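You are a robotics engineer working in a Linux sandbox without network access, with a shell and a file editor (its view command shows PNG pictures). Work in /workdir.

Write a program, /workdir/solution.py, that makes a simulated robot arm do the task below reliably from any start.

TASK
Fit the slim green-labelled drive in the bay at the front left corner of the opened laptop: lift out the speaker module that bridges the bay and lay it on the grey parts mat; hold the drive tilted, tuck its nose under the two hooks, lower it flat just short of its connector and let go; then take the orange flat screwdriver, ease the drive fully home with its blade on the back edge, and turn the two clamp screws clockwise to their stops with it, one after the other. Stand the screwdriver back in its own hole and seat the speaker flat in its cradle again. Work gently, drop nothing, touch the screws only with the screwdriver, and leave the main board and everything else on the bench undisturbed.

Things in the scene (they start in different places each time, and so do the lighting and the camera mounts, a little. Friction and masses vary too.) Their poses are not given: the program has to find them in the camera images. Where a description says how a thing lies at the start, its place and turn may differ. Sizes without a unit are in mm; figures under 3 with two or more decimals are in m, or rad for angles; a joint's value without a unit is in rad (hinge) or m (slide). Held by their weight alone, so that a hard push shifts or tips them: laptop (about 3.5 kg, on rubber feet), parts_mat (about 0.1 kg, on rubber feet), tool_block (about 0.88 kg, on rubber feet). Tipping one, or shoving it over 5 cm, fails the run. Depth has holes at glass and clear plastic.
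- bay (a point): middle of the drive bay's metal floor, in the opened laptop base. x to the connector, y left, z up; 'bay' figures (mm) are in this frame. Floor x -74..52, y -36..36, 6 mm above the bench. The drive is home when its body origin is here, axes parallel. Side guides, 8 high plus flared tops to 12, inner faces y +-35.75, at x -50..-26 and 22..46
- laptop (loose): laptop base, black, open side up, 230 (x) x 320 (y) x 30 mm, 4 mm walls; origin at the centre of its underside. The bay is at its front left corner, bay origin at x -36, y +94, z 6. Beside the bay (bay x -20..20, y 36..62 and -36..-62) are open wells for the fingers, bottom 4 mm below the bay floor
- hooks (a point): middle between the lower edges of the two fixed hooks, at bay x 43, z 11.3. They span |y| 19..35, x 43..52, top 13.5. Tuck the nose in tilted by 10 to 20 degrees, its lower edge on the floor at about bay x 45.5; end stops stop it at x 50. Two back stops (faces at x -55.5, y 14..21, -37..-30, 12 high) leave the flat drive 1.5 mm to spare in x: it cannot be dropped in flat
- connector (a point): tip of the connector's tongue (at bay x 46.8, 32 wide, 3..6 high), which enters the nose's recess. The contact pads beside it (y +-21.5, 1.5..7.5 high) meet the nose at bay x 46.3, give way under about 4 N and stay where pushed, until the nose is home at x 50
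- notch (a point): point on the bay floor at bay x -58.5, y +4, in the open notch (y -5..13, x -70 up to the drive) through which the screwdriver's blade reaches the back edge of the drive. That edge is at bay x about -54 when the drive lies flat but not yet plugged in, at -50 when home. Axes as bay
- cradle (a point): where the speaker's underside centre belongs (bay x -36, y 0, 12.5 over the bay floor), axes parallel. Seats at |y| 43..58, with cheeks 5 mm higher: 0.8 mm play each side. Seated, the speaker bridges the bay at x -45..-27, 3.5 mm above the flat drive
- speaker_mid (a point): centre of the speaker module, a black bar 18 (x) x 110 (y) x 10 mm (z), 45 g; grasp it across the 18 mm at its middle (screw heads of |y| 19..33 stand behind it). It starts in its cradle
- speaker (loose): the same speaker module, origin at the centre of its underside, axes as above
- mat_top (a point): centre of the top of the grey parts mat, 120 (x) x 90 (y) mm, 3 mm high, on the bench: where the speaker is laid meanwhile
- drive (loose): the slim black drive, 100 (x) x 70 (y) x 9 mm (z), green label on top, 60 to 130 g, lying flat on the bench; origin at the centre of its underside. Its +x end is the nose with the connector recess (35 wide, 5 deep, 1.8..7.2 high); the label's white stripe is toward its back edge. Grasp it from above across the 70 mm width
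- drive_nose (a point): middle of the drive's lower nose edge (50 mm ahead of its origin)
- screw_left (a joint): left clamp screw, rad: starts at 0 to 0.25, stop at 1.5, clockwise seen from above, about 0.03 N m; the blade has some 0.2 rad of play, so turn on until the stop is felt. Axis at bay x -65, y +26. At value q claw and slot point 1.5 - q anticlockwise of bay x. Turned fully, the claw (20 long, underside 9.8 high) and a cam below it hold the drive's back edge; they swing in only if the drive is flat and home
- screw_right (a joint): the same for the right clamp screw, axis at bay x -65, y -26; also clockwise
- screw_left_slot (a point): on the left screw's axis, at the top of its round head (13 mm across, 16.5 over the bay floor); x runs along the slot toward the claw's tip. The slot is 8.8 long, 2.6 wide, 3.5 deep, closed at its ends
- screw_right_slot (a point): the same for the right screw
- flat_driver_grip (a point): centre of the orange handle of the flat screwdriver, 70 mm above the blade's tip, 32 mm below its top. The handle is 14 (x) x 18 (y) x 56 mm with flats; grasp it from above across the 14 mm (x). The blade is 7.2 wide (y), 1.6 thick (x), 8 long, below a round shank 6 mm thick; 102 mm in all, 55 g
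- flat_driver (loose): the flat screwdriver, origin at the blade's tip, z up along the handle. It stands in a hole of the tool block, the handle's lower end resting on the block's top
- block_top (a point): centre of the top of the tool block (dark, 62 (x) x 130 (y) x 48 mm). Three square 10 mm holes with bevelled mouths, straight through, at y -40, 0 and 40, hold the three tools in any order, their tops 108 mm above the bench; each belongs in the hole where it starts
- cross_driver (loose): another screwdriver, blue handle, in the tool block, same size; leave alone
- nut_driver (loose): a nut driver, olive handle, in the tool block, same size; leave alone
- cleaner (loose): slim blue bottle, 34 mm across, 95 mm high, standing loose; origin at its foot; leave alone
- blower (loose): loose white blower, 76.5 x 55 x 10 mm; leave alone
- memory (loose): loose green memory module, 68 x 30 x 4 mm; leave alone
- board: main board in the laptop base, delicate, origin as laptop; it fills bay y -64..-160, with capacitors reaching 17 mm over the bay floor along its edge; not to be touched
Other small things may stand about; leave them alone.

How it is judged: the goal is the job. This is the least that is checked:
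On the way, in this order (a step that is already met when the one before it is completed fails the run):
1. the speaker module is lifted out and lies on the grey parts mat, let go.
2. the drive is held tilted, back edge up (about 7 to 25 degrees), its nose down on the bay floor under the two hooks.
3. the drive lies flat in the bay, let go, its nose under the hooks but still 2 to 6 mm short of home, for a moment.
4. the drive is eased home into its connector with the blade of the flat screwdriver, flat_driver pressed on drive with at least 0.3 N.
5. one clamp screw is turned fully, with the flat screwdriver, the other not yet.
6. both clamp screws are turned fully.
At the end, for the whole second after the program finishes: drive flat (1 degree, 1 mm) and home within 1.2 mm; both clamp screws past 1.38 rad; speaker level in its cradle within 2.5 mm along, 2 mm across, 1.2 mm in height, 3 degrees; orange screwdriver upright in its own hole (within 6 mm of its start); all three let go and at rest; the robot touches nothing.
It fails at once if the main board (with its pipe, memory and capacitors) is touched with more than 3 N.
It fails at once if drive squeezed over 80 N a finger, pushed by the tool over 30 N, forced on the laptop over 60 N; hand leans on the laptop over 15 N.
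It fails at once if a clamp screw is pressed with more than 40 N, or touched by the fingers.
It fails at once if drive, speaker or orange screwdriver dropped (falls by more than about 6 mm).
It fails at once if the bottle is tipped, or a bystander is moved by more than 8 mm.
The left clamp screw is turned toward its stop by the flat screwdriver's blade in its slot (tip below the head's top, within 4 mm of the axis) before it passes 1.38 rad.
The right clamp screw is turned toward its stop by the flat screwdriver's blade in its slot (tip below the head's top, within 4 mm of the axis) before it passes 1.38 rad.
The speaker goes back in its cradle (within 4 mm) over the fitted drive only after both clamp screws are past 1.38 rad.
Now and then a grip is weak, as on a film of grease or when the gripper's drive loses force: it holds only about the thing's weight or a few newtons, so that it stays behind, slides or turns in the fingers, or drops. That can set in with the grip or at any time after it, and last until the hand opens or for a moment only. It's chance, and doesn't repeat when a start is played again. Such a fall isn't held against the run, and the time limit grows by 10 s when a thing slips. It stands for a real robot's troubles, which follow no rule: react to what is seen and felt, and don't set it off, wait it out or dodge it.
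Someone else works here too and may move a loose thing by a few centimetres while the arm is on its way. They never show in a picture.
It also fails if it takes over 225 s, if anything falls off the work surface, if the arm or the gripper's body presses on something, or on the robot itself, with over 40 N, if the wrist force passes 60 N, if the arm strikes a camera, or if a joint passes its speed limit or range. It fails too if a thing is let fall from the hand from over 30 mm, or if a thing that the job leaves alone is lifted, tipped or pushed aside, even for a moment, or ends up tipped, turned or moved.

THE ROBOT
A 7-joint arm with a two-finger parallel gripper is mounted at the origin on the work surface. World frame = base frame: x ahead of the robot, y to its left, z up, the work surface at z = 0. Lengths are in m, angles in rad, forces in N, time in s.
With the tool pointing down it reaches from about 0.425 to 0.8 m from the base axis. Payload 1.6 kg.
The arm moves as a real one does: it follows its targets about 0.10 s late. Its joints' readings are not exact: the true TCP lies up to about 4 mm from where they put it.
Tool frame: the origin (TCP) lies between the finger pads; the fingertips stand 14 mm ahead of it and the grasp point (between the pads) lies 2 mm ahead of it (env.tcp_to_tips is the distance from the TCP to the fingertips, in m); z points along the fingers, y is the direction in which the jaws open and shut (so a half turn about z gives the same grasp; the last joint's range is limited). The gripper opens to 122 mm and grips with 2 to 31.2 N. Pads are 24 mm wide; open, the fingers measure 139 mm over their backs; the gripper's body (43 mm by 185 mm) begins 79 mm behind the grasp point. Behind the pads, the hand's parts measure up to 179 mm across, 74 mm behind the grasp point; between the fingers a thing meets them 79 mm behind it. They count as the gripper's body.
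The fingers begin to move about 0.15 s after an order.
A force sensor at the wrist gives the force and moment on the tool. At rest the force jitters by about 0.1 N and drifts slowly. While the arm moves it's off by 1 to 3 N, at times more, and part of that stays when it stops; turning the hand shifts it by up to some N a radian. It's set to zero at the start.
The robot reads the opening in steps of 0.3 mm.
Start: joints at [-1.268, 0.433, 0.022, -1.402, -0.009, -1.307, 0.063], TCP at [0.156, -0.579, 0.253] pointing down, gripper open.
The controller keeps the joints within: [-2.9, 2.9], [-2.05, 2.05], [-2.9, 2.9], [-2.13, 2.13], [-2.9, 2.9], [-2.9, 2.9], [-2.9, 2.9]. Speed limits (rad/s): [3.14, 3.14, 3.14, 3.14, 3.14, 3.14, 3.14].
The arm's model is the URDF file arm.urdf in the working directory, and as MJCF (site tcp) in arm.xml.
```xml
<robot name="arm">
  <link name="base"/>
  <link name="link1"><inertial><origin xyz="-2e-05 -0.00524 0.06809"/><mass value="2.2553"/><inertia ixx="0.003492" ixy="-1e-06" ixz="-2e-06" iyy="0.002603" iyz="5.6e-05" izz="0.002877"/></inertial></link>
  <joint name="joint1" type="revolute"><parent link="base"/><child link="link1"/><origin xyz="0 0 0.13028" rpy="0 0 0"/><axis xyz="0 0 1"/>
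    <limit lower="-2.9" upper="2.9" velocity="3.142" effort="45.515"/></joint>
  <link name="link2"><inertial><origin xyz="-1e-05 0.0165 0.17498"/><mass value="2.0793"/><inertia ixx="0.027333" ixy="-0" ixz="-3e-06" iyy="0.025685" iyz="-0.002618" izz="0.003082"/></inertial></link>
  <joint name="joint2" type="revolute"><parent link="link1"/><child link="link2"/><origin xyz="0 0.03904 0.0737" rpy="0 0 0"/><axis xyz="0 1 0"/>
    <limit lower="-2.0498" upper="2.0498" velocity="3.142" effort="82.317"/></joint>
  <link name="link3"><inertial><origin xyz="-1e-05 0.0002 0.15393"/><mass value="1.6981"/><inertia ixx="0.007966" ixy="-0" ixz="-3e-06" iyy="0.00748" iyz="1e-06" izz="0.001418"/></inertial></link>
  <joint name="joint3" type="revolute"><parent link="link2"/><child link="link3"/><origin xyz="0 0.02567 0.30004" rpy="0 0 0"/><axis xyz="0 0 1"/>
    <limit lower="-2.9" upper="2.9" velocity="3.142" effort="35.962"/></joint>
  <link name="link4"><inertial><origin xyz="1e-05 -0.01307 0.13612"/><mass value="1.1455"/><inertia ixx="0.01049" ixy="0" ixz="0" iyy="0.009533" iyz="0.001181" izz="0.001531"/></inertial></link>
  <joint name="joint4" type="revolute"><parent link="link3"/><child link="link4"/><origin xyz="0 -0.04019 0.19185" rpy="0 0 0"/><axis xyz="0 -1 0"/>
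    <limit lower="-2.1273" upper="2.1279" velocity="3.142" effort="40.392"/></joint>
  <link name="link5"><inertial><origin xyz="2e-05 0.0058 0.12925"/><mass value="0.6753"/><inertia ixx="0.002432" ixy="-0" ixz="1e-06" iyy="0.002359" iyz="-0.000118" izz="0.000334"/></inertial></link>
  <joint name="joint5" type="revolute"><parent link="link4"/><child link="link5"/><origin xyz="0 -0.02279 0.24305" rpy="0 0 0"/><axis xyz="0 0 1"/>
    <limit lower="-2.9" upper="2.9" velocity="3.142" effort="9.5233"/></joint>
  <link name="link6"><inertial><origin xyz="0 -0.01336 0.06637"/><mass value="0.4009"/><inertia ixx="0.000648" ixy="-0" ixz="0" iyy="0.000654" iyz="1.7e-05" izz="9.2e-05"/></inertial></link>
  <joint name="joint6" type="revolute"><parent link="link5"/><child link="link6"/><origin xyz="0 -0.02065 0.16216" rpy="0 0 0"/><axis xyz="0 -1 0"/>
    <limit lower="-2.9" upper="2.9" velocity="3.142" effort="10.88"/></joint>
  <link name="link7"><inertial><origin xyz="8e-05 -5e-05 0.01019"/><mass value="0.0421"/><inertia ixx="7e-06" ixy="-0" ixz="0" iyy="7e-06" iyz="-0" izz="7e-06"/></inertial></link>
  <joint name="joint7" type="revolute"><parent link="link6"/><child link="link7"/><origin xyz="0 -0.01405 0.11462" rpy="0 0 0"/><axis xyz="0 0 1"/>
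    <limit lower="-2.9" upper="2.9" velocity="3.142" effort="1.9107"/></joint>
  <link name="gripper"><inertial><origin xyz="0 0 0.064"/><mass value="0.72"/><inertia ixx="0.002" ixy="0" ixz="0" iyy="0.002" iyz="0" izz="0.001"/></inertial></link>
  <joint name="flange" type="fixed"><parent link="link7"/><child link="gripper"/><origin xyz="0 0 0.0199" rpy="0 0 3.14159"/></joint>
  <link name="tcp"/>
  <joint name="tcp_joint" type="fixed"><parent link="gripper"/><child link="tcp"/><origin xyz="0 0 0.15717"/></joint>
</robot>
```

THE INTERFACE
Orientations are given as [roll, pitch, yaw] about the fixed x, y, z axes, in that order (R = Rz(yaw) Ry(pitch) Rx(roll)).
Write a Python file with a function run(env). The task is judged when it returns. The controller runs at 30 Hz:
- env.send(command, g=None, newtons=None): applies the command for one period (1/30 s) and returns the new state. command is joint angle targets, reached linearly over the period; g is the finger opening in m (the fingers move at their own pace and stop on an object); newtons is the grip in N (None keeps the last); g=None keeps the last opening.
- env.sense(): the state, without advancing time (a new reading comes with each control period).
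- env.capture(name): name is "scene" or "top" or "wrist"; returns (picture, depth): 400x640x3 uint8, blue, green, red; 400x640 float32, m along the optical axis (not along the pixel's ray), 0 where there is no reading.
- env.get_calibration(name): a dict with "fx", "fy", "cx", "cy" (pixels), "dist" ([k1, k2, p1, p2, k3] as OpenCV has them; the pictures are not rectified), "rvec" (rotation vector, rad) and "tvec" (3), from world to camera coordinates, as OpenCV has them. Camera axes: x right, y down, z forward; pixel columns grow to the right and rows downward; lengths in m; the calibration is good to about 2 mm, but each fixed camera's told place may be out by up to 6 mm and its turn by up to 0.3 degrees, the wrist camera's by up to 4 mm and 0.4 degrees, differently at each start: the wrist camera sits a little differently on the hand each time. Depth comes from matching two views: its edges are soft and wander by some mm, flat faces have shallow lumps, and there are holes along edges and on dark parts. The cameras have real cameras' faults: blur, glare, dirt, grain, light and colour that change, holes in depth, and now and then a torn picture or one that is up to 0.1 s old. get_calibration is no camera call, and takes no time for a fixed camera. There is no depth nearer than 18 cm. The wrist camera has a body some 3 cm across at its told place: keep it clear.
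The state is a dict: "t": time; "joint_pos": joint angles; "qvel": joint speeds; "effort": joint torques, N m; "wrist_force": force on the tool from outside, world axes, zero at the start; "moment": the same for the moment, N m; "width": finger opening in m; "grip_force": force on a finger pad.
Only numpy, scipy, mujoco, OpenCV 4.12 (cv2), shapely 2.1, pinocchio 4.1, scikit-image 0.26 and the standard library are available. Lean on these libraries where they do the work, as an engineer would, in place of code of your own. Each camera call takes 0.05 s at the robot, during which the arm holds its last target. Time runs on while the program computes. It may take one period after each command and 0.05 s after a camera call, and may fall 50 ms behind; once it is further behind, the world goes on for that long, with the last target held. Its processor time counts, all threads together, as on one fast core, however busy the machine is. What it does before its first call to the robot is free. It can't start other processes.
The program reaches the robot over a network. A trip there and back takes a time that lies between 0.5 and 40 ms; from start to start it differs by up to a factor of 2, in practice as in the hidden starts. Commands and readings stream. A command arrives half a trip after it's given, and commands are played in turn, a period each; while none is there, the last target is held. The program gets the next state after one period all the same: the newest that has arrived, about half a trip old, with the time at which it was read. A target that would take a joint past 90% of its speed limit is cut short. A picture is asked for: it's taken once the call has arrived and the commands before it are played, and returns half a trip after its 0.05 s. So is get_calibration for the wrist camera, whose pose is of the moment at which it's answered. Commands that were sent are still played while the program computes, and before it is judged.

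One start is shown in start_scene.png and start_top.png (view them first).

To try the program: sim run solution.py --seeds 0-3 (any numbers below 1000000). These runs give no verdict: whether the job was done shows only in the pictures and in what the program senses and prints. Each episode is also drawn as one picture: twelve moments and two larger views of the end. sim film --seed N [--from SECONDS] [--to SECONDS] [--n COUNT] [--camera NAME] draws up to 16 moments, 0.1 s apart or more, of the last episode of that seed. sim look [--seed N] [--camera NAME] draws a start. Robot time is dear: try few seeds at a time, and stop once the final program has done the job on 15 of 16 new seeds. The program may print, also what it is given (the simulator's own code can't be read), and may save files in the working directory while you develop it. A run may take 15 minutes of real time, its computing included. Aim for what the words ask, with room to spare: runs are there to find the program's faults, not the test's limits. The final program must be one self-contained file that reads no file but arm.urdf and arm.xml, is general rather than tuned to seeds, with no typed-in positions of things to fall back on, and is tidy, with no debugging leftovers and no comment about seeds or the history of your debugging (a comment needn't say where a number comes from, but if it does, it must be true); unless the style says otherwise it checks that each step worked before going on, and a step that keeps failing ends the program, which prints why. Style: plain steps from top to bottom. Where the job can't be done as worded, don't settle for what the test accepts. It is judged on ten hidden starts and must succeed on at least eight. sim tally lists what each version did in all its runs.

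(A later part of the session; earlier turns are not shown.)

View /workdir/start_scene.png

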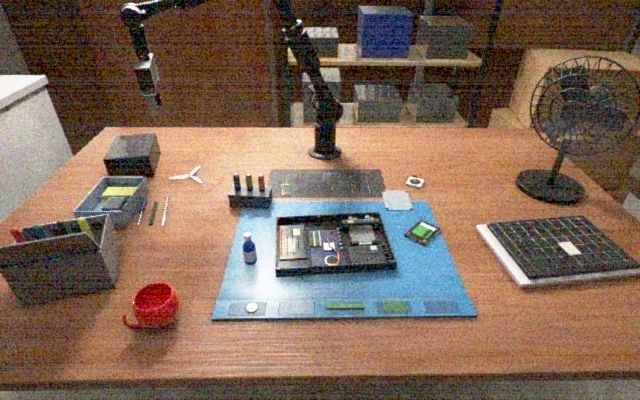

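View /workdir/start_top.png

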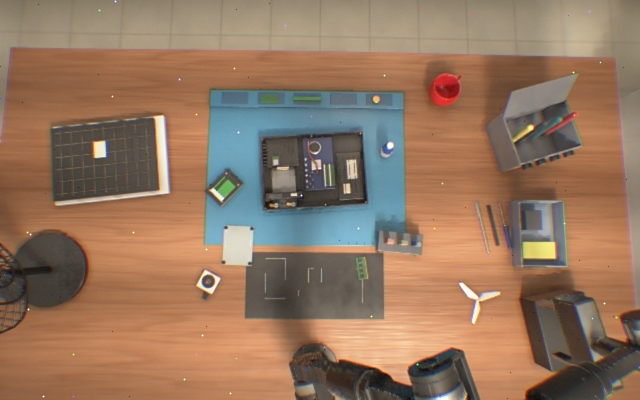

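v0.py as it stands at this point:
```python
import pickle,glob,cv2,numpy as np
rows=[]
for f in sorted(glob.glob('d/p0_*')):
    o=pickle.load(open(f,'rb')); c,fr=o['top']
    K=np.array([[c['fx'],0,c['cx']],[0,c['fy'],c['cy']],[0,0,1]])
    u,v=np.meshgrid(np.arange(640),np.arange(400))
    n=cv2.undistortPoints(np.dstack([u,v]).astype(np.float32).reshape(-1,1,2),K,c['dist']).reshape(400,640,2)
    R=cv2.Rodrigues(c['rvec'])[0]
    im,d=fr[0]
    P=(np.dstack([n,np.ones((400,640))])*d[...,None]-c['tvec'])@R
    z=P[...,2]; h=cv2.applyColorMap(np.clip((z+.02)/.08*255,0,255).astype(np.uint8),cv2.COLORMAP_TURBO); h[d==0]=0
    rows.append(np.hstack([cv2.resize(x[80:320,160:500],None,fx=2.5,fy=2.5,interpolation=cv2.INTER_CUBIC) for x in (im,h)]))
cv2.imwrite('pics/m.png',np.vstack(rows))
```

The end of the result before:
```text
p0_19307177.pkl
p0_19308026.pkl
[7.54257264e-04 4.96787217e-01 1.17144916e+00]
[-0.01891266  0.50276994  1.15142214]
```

```bash
cd /workdir; sim run probe1.py --seeds 0-1; python3 -c "
import pickle,cv2,numpy as np
for k in (0,1):
    log,sh=pickle.load(open(f'd/p1_{k}.pkl','rb'))
    im=[s[2][0][0] for s in sh]
    cv2.imwrite(f'pics/m{k}.png',np.vstack([np.hstack(im[i:i+3]) for i in (0,3,6)]))"
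```

View /workdir/pics/m0.png

View /workdir/pics/m1.png

```text
seed 0: ran (25.89 s)
  peaks (forces smoothed over 0.04 s; joint_speed as a share of its limit): {'wrist_N': 1.73, 'joint_speed': 0.76}
  printed:
    [-0.06 -0.07 -0.01] [ 0.13  0.07 -0.41  0.04  0.15  0.02 -0.09] [-4.51 -2.6   0.32] [-0.6   0.28  0.   -1.63 -0.   -1.23 -0.6 ]
    [-0.05 -0.02 -0.05] [ 0.2   0.13 -0.29  0.01 -0.03 -0.03  0.59] [ 0.89 -0.72  0.82] [-0.6   0.36  0.   -1.76 -0.   -1.02  0.97]
    [-0.01  0.05 -0.02] [ 0.05  0.03  0.03 -0.    0.02  0.01 -0.22] [-4.69 -1.99  0.98] [ 0.31  0.4   0.   -1.6  -0.   -1.15  0.43]
    [0.05 0.06 0.12] [ 0.06 -0.22  0.09  0.01 -0.16  0.09 -0.22] [-4.51 -1.65  0.7 ] [ 0.31  0.5   0.   -1.72 -0.   -0.92  0.43]
    [ 0.08 -0.22  0.06] [ 0.1  -0.05 -0.53  0.02  0.    0.1   0.  ] [-4.27 -1.99  0.86] [ 0.32  0.51 -0.   -1.83 -0.   -0.8   0.44]
    [-0.02 -0.35  0.04] [ 0.01 -0.14 -0.64 -0.18  0.01  0.03 -0.44] [-3.15 -8.19  0.51] [ 0.34  0.45 -0.   -1.87  0.   -0.82 -1.11]
    [-0.08  0.    0.01] [-0.04 -0.15  0.1  -0.19  0.    0.02  0.37] [ 1.65 -0.99  0.62] [ 0.34  0.45  0.   -1.87  0.   -0.82  2.03]
    [-0.11  0.28 -0.11] [-0.22  0.09  0.66 -0.01  0.25  0.03 -0.35] [-4.8  -2.18  0.76] [ 0.48  0.69  0.   -1.36  0.   -1.08  0.48]
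    [ 0.26 -0.29  0.04] [-0.09 -0.01 -0.59  0.02 -0.22 -0.07  0.16] [-4.56 -2.61  0.46] [ 0.89  0.39 -0.   -1.9   0.   -0.85  0.89]
seed 1: ran (25.98 s)
  peaks (forces smoothed over 0.04 s; joint_speed as a share of its limit): {'wrist_N': 1.61, 'joint_speed': 0.76}
  printed:
    [-0.19 -0.23  0.03] [ 0.09  0.02 -0.59  0.02 -0.13  0.01 -0.12] [0.62 3.46 0.73] [-0.57  0.58  0.   -1.18 -0.   -1.39 -0.57]
    [-0.04 -0.06 -0.01] [ 0.27  0.11 -0.48  0.09  0.08 -0.02  0.6 ] [-0.64 -0.22  1.25] [-0.57  0.63  0.   -1.32 -0.   -1.19  1.  ]
    [-0.08  0.19 -0.01] [ 0.3  -0.02  0.04 -0.04  0.01  0.01 -0.36] [0.7  3.75 0.98] [ 0.41  0.49 -0.   -1.46 -0.   -1.2   0.27]
    [-0.12  0.21 -0.13] [ 0.3   0.02  0.16 -0.33 -0.14  0.42 -0.04] [1.08 3.75 0.77] [ 0.41  0.58  0.   -1.58 -0.   -0.99  0.27]
    [-0.01  0.11  0.06] [ 0.66 -0.03 -0.51  0.04  0.02  0.11  0.01] [0.85 4.06 1.08] [ 0.43  0.58 -0.   -1.69  0.   -0.86  0.29]
    [-0.19  0.27  0.  ] [ 0.38 -0.14  0.19 -0.22  0.05  0.06 -0.46] [-3.03  4.66  0.58] [ 0.44  0.53 -0.   -1.73  0.   -0.88 -1.27]
    [-0.26  0.26 -0.  ] [ 0.42 -0.14  0.19 -0.23  0.06 -0.15  0.38] [-0.08 -0.64  0.81] [ 0.44  0.53  0.   -1.73  0.   -0.88  1.87]
    [-0.27  0.33  0.11] [ 0.26 -0.23  0.46  0.03  0.18 -0.05 -0.34] [0.98 3.41 0.86] [ 0.87  0.44 -0.   -1.82  0.   -0.88  0.87]
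    [ 0.13 -0.22  0.02] [-0.05 -0.01 -0.36 -0.03 -0.08  0.03 -0.12] [0.83 3.29 0.73] [ 0.66  0.62  0.   -1.5   0.   -1.02  0.66]
seed 0 drawn, picture: /workdir/pics/film_4_0.png
seed 1 drawn, picture: /workdir/pics/film_4_1.png
2 run
```

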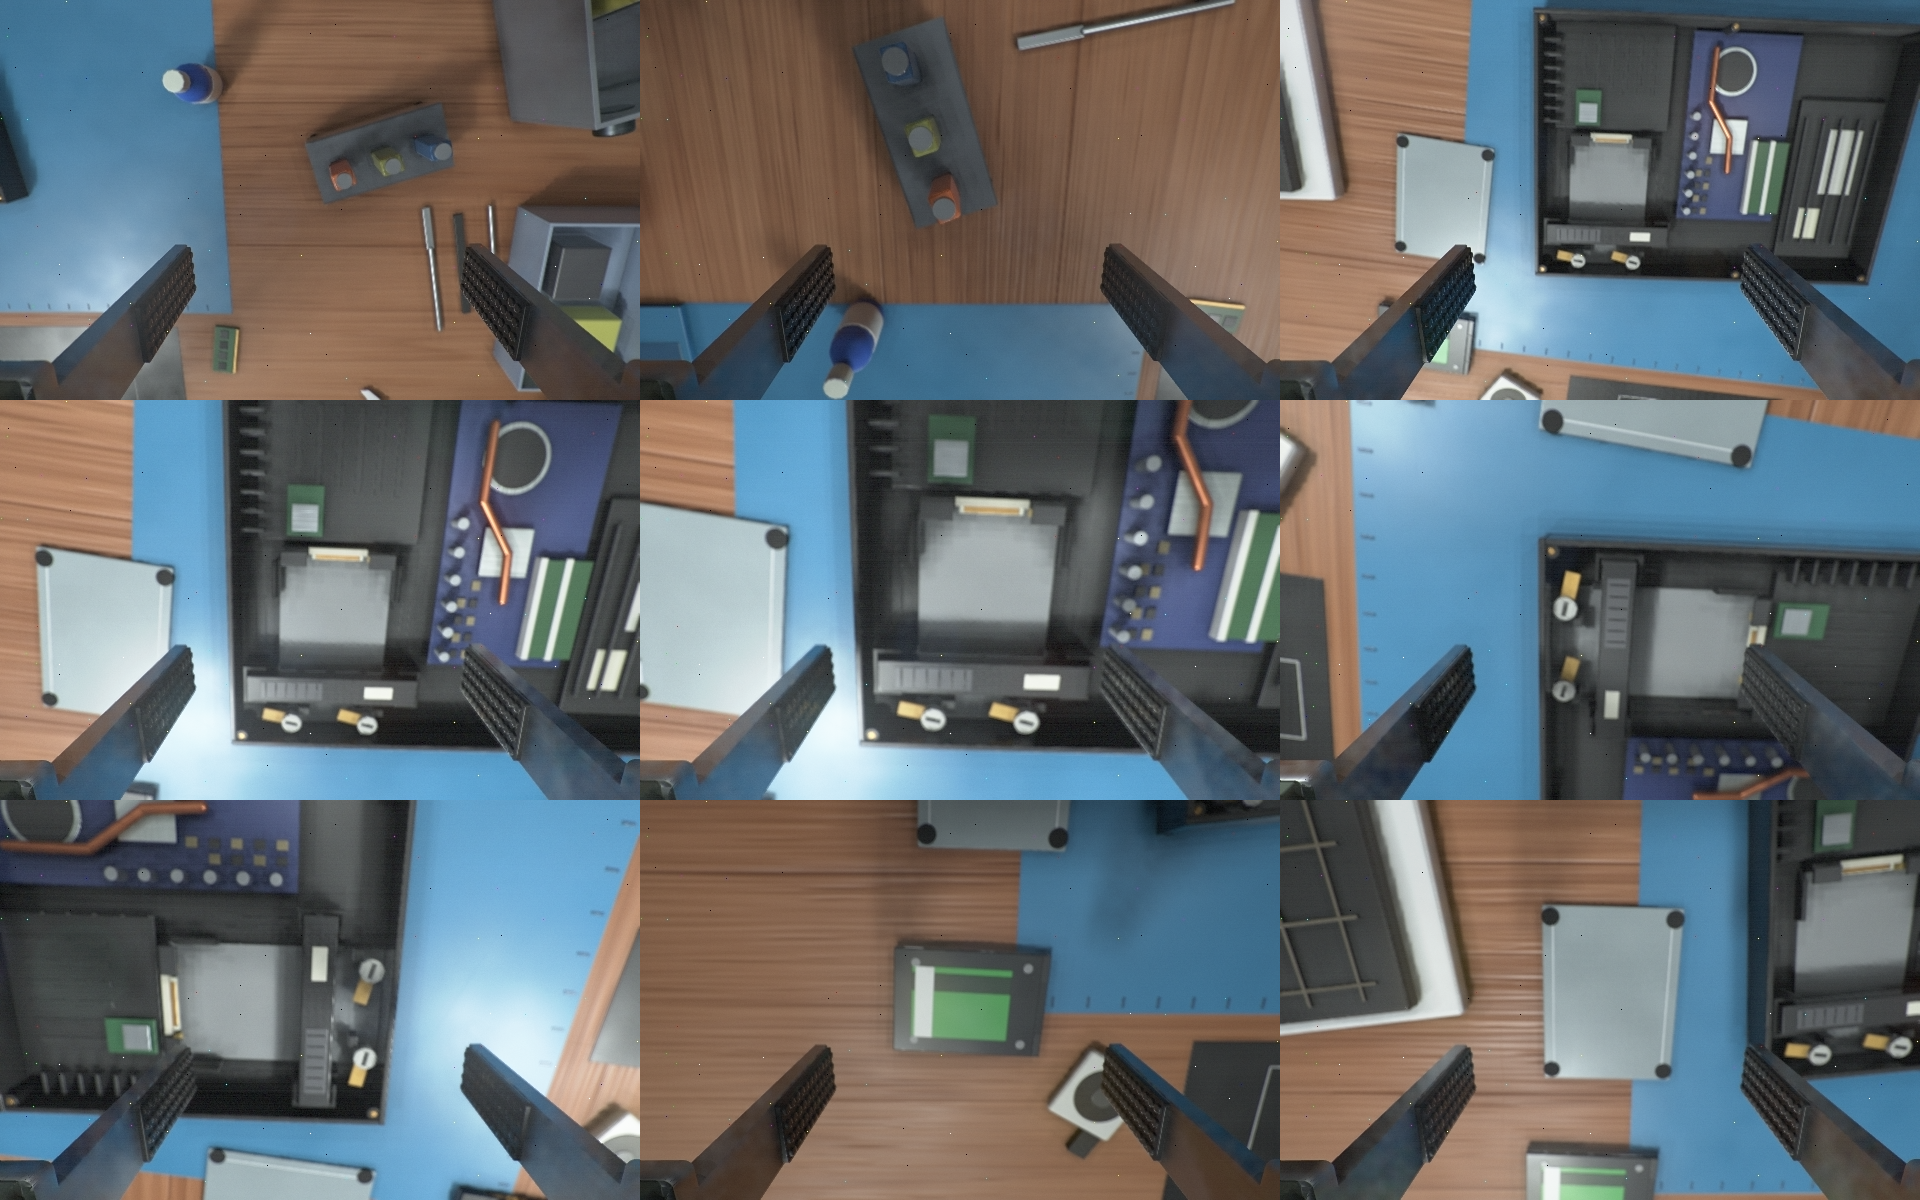

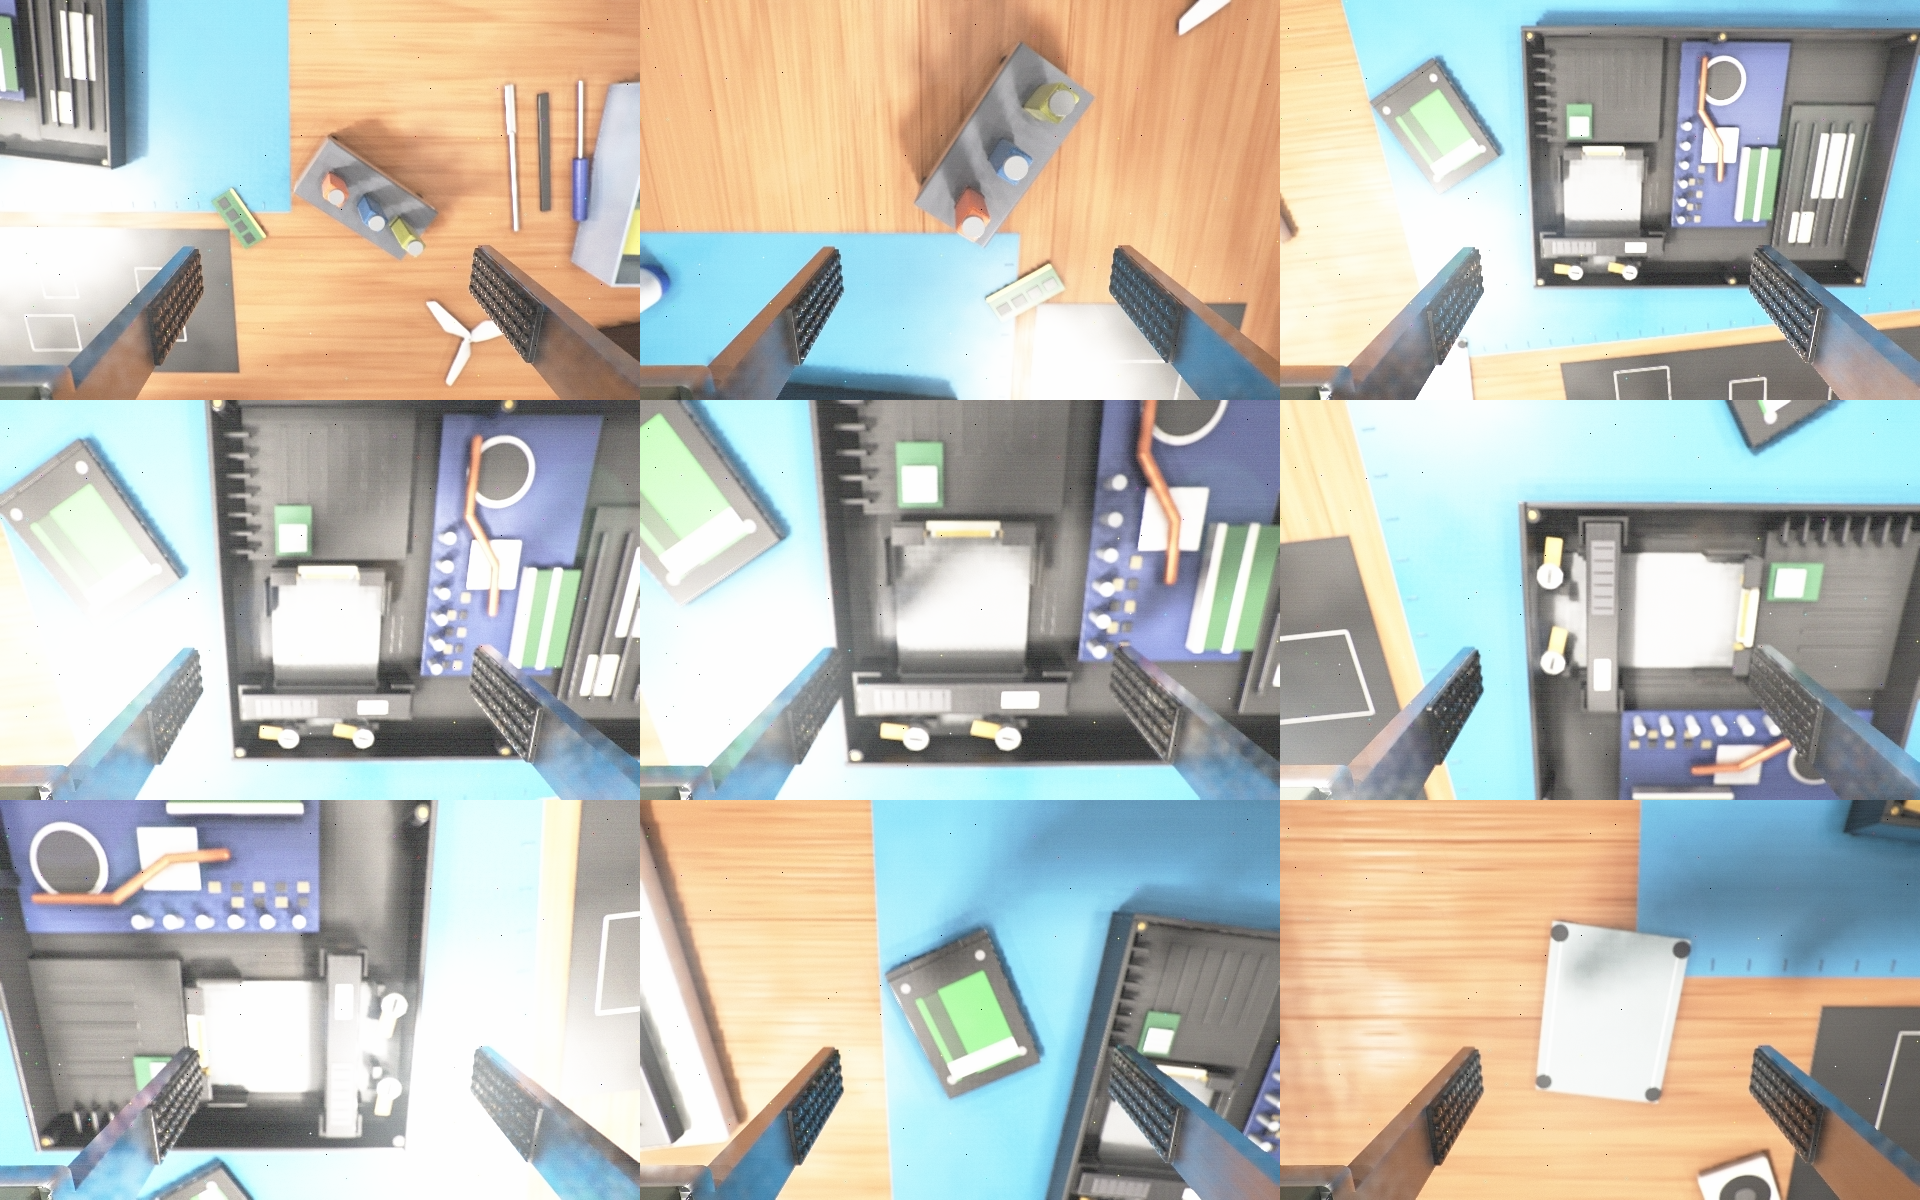

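```bash
cd /workdir; cat > v2.py <<'E'
exec(open('lib0.py').read())
np.set_printoptions(suppress=True,linewidth=200,precision=4)
def ortho(im,c,z,x0,y0,half,res):
    K=np.array([[c['fx'],0,c['cx']],[0,c['fy'],c['cy']],[0,0,1]])
    a=np.arange(half,-half,-res); Y,X=np.meshgrid(a+y0,a+x0)
    uv=cv2.projectPoints(np.dstack([X,Y,X*0+z]).reshape(-1,3),c['rvec'],c['tvec'],K,c['dist'])[0].reshape(len(a),len(a),2).astype(np.float32)
    return cv2.remap(im,uv,None,cv2.INTER_CUBIC)
rows=[]
for k,b in ((0,(.571,.209)),(1,(.543,.138))):
    log,sh=pickle.load(open(f'd/p1_{k}.pkl','rb'))
    rows.append(np.hstack([ortho(sh[i][2][0][0],sh[i][1],.0225,b[0]-.01,b[1],.08,.00025) for i in (4,5,6)]))
    for i in range(0,40,4): print(log[i][1]['t'],(log[i][1]['joint_pos']-log[max(i-3,0)][0])*1e3)
    for s,c,_ in sh:
        C=np.eye(4); C[:3,:3]=cv2.Rodrigues(np.array(c['rvec']))[0]; C[:3,3]=c['tvec']; X=np.linalg.inv(C@fk(s['joint_pos']))
        print(X[:3,3]*1e3,cv2.Rodrigues(X[:3,:3])[0].ravel())
cv2.imwrite('pics/m.png',np.vstack(rows))
E
python3 v2.py
```

View /workdir/pics/m.png

View /workdir/pics/film_4_0.png

```text
0.0333 [-0.8611  8.8014  3.9254 -0.1779  5.1524  3.2074  1.7688]
0.1667 [-1.0766  9.1324  3.9536 -0.5186  5.2583  2.774   1.9125]
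0.3 [-3.2998  8.5376  3.6478 -0.9491  3.1143  1.4721  0.8125]
0.4333 [-4.2406  6.1473  0.3879 -0.1322  0.9658 -0.2613 -0.1359]
0.5667 [-0.9795  1.9349  0.7464  0.3965  1.0799 -0.2552 -1.3846]
0.7 [ 1.3461 -4.4382  0.1669  0.8517  0.6339 -0.5764 -2.1761]
0.8333 [ 2.813  -5.9744  0.1149  1.1036  0.1073 -2.0599 -2.5896]
0.9667 [ 3.4613 -6.2136  0.2459  1.1752 -0.5712 -2.0361 -2.7537]
1.1 [ 3.7873 -6.1786  0.4494  1.1676 -1.3121 -1.9861 -2.793 ]
1.2333 [ 3.9741 -6.1317  0.7199  1.1489 -1.4442 -1.6168 -2.7021]
[  72.4571   -6.2053 -136.3365] [-0.2135 -0.2129  1.5595]
[  72.4519   -6.1967 -136.3419] [-0.2135 -0.2129  1.5594]
[  72.4518   -6.1895 -136.3406] [-0.2135 -0.2129  1.5595]
[  72.4409   -6.1954 -136.3377] [-0.2135 -0.2129  1.5595]
[  72.454    -6.1588 -136.3379] [-0.2135 -0.2129  1.5595]
[  72.4501   -6.1982 -136.3363] [-0.2135 -0.2129  1.5595]
[  72.4527   -6.2022 -136.3426] [-0.2135 -0.2129  1.5595]
[  72.456    -6.1849 -136.3372] [-0.2135 -0.2129  1.5595]
[  72.4265   -6.2386 -136.3386] [-0.2135 -0.2129  1.5594]
0.0333 [-0.8648  8.8001  3.9235 -0.1519  5.1461  3.1966  1.7718]
0.1667 [-1.0679  9.1852  3.9633 -0.4347  5.2371  2.7064  1.9303]
0.3 [-2.9747  9.8106  3.4379  0.4312  3.08    1.3691  0.2424]
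0.4333 [-3.2174  5.9992  0.4074  4.0561  0.9424  0.0963 -1.1358]
0.5667 [ 0.6859  2.0213  0.6843  2.705   1.0944  0.1131 -2.9935]
0.7 [ 3.6714 -0.1533  0.1819  0.3384  0.6483  0.375  -4.5083]
0.8333 [ 5.8739 -1.224   0.1468 -0.8389  0.141   0.5597 -5.6061]
0.9667 [ 7.1573 -1.6953  0.2412 -1.1407 -0.5024  0.668  -6.2939]
1.1 [ 7.9939 -2.0074  0.4294 -1.2815 -1.2322  0.7268 -6.7389]
1.2333 [ 8.4802 -2.2632  0.6423 -1.3158 -1.2711  0.7399 -6.8689]
[  72.4487   -6.191  -136.3417] [-0.2135 -0.2129  1.5595]
[  72.4498   -6.1953 -136.3474] [-0.2135 -0.2129  1.5595]
[  72.4501   -6.1855 -136.342 ] [-0.2135 -0.2129  1.5595]
[  72.4501   -6.1942 -136.3434] [-0.2135 -0.2129  1.5595]
[  72.4481   -6.1893 -136.3442] [-0.2135 -0.2129  1.5595]
[  72.4503   -6.1971 -136.343 ] [-0.2135 -0.2129  1.5595]
[  72.4422   -6.1939 -136.3425] [-0.2135 -0.2129  1.5595]
[  72.4459   -6.1984 -136.3408] [-0.2135 -0.2129  1.5595]
[  72.4492   -6.1936 -136.3429] [-0.2135 -0.2129  1.5595]
```

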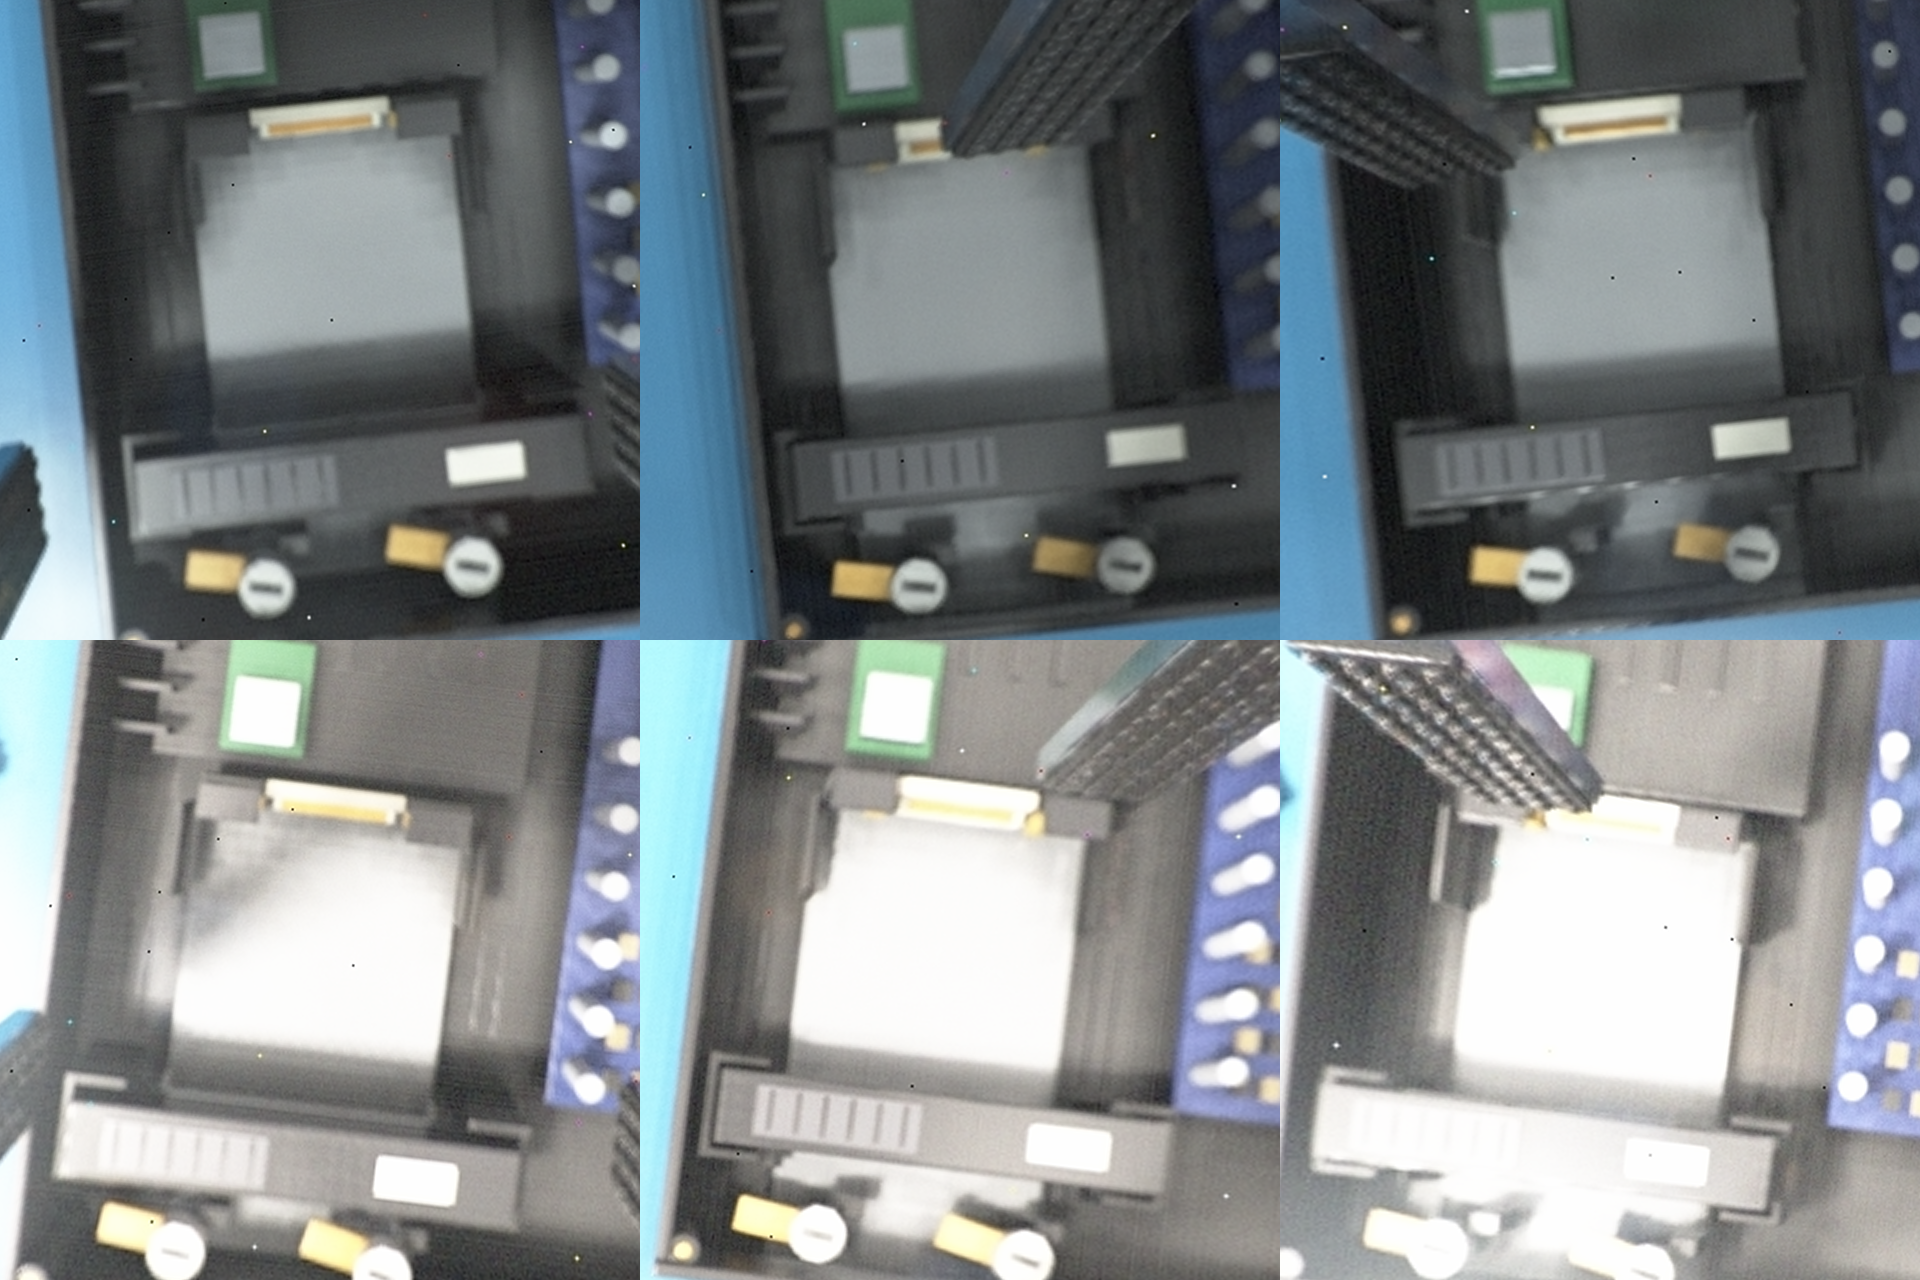

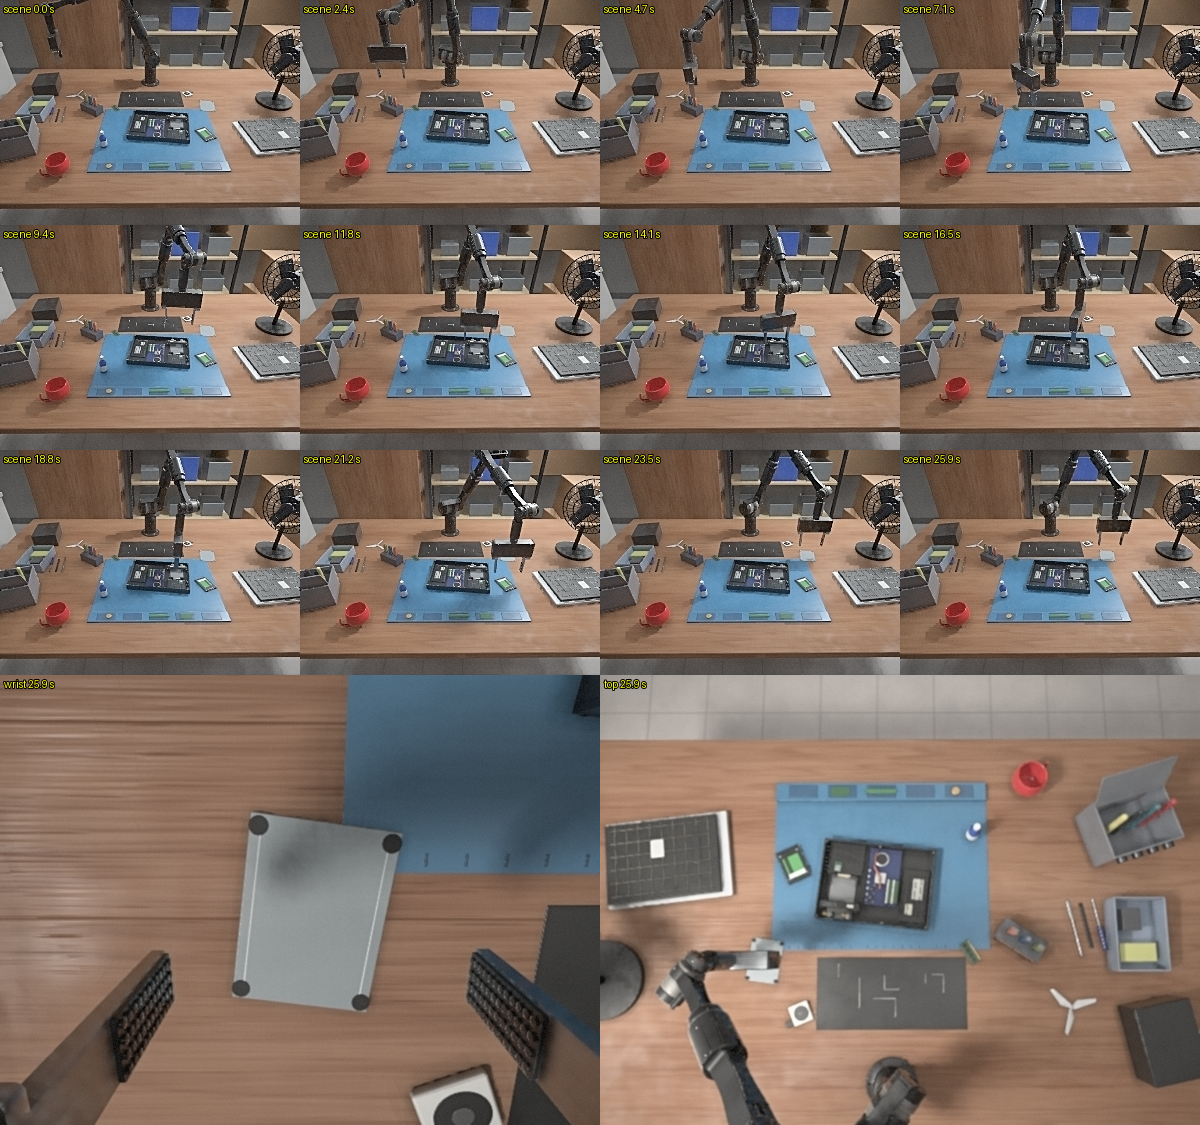

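```bash
cd /workdir; cat > v3.py <<'E'
exec(open('lib0.py').read())
def ortho(im,c,B,z,xr,yr,res):
    K=np.array([[c['fx'],0,c['cx']],[0,c['fy'],c['cy']],[0,0,1]])
    Y,X=np.meshgrid(np.arange(yr[1],yr[0],-res),np.arange(xr[1],xr[0],-res))
    P=np.dstack([X,Y,X*0+z]).reshape(-1,3)*1e-3@Rot.from_euler('z',B[2]).as_matrix().T+[B[0],B[1],.006]
    uv=cv2.projectPoints(P,c['rvec'],c['tvec'],K,c['dist'])[0].reshape(*X.shape,2).astype(np.float32)
    o=cv2.remap(im,uv,None,cv2.INTER_CUBIC)
    for x in range(-200,200,20):
        r=int((xr[1]-x)/res); cv2.line(o,(0,r),(12,r),(0,255,255)); cv2.putText(o,str(x),(12,r+4),0,.4,(0,255,255))
        for y in range(-300,200,20): cv2.circle(o,(int((yr[1]-y)/res),r),1,(0,0,255),-1)
    for y in range(-300,200,20): cv2.putText(o,str(y),(int((yr[1]-y)/res)-10,12),0,.4,(0,255,255))
    return o
log,sh=pickle.load(open(f'd/p1_0.pkl','rb'))
# screws from view 4
S=np.array([[.571-.01+.08-587*.00025,.209+.08-266*.00025],[.571-.01+.08-566*.00025,.209+.08-472*.00025]])
d=S[0]-S[1]; yaw=np.arctan2(d[1],d[0])-np.pi/2; b=S.mean(0)+.065*np.array([np.cos(yaw),np.sin(yaw)]); print(b,yaw,np.linalg.norm(d))
av=lambda i:np.mean([f[0] for f in sh[i][2]],0).astype(np.uint8)
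cv2.imwrite('pics/m.png',ortho(av(2),sh[2][1],(*b,yaw),8,(-100,170),(-270,90),.2))
cv2.imwrite('pics/m1.png',ortho(av(3),sh[3][1],(*b,yaw),8,(-100,150),(-200,90),.2))
E
python3 v3.py
```

View /workdir/pics/m.png

View /workdir/pics/m1.png

```text
[0.56153987 0.20334205] 0.10159080293507428 0.05176690545126296
```

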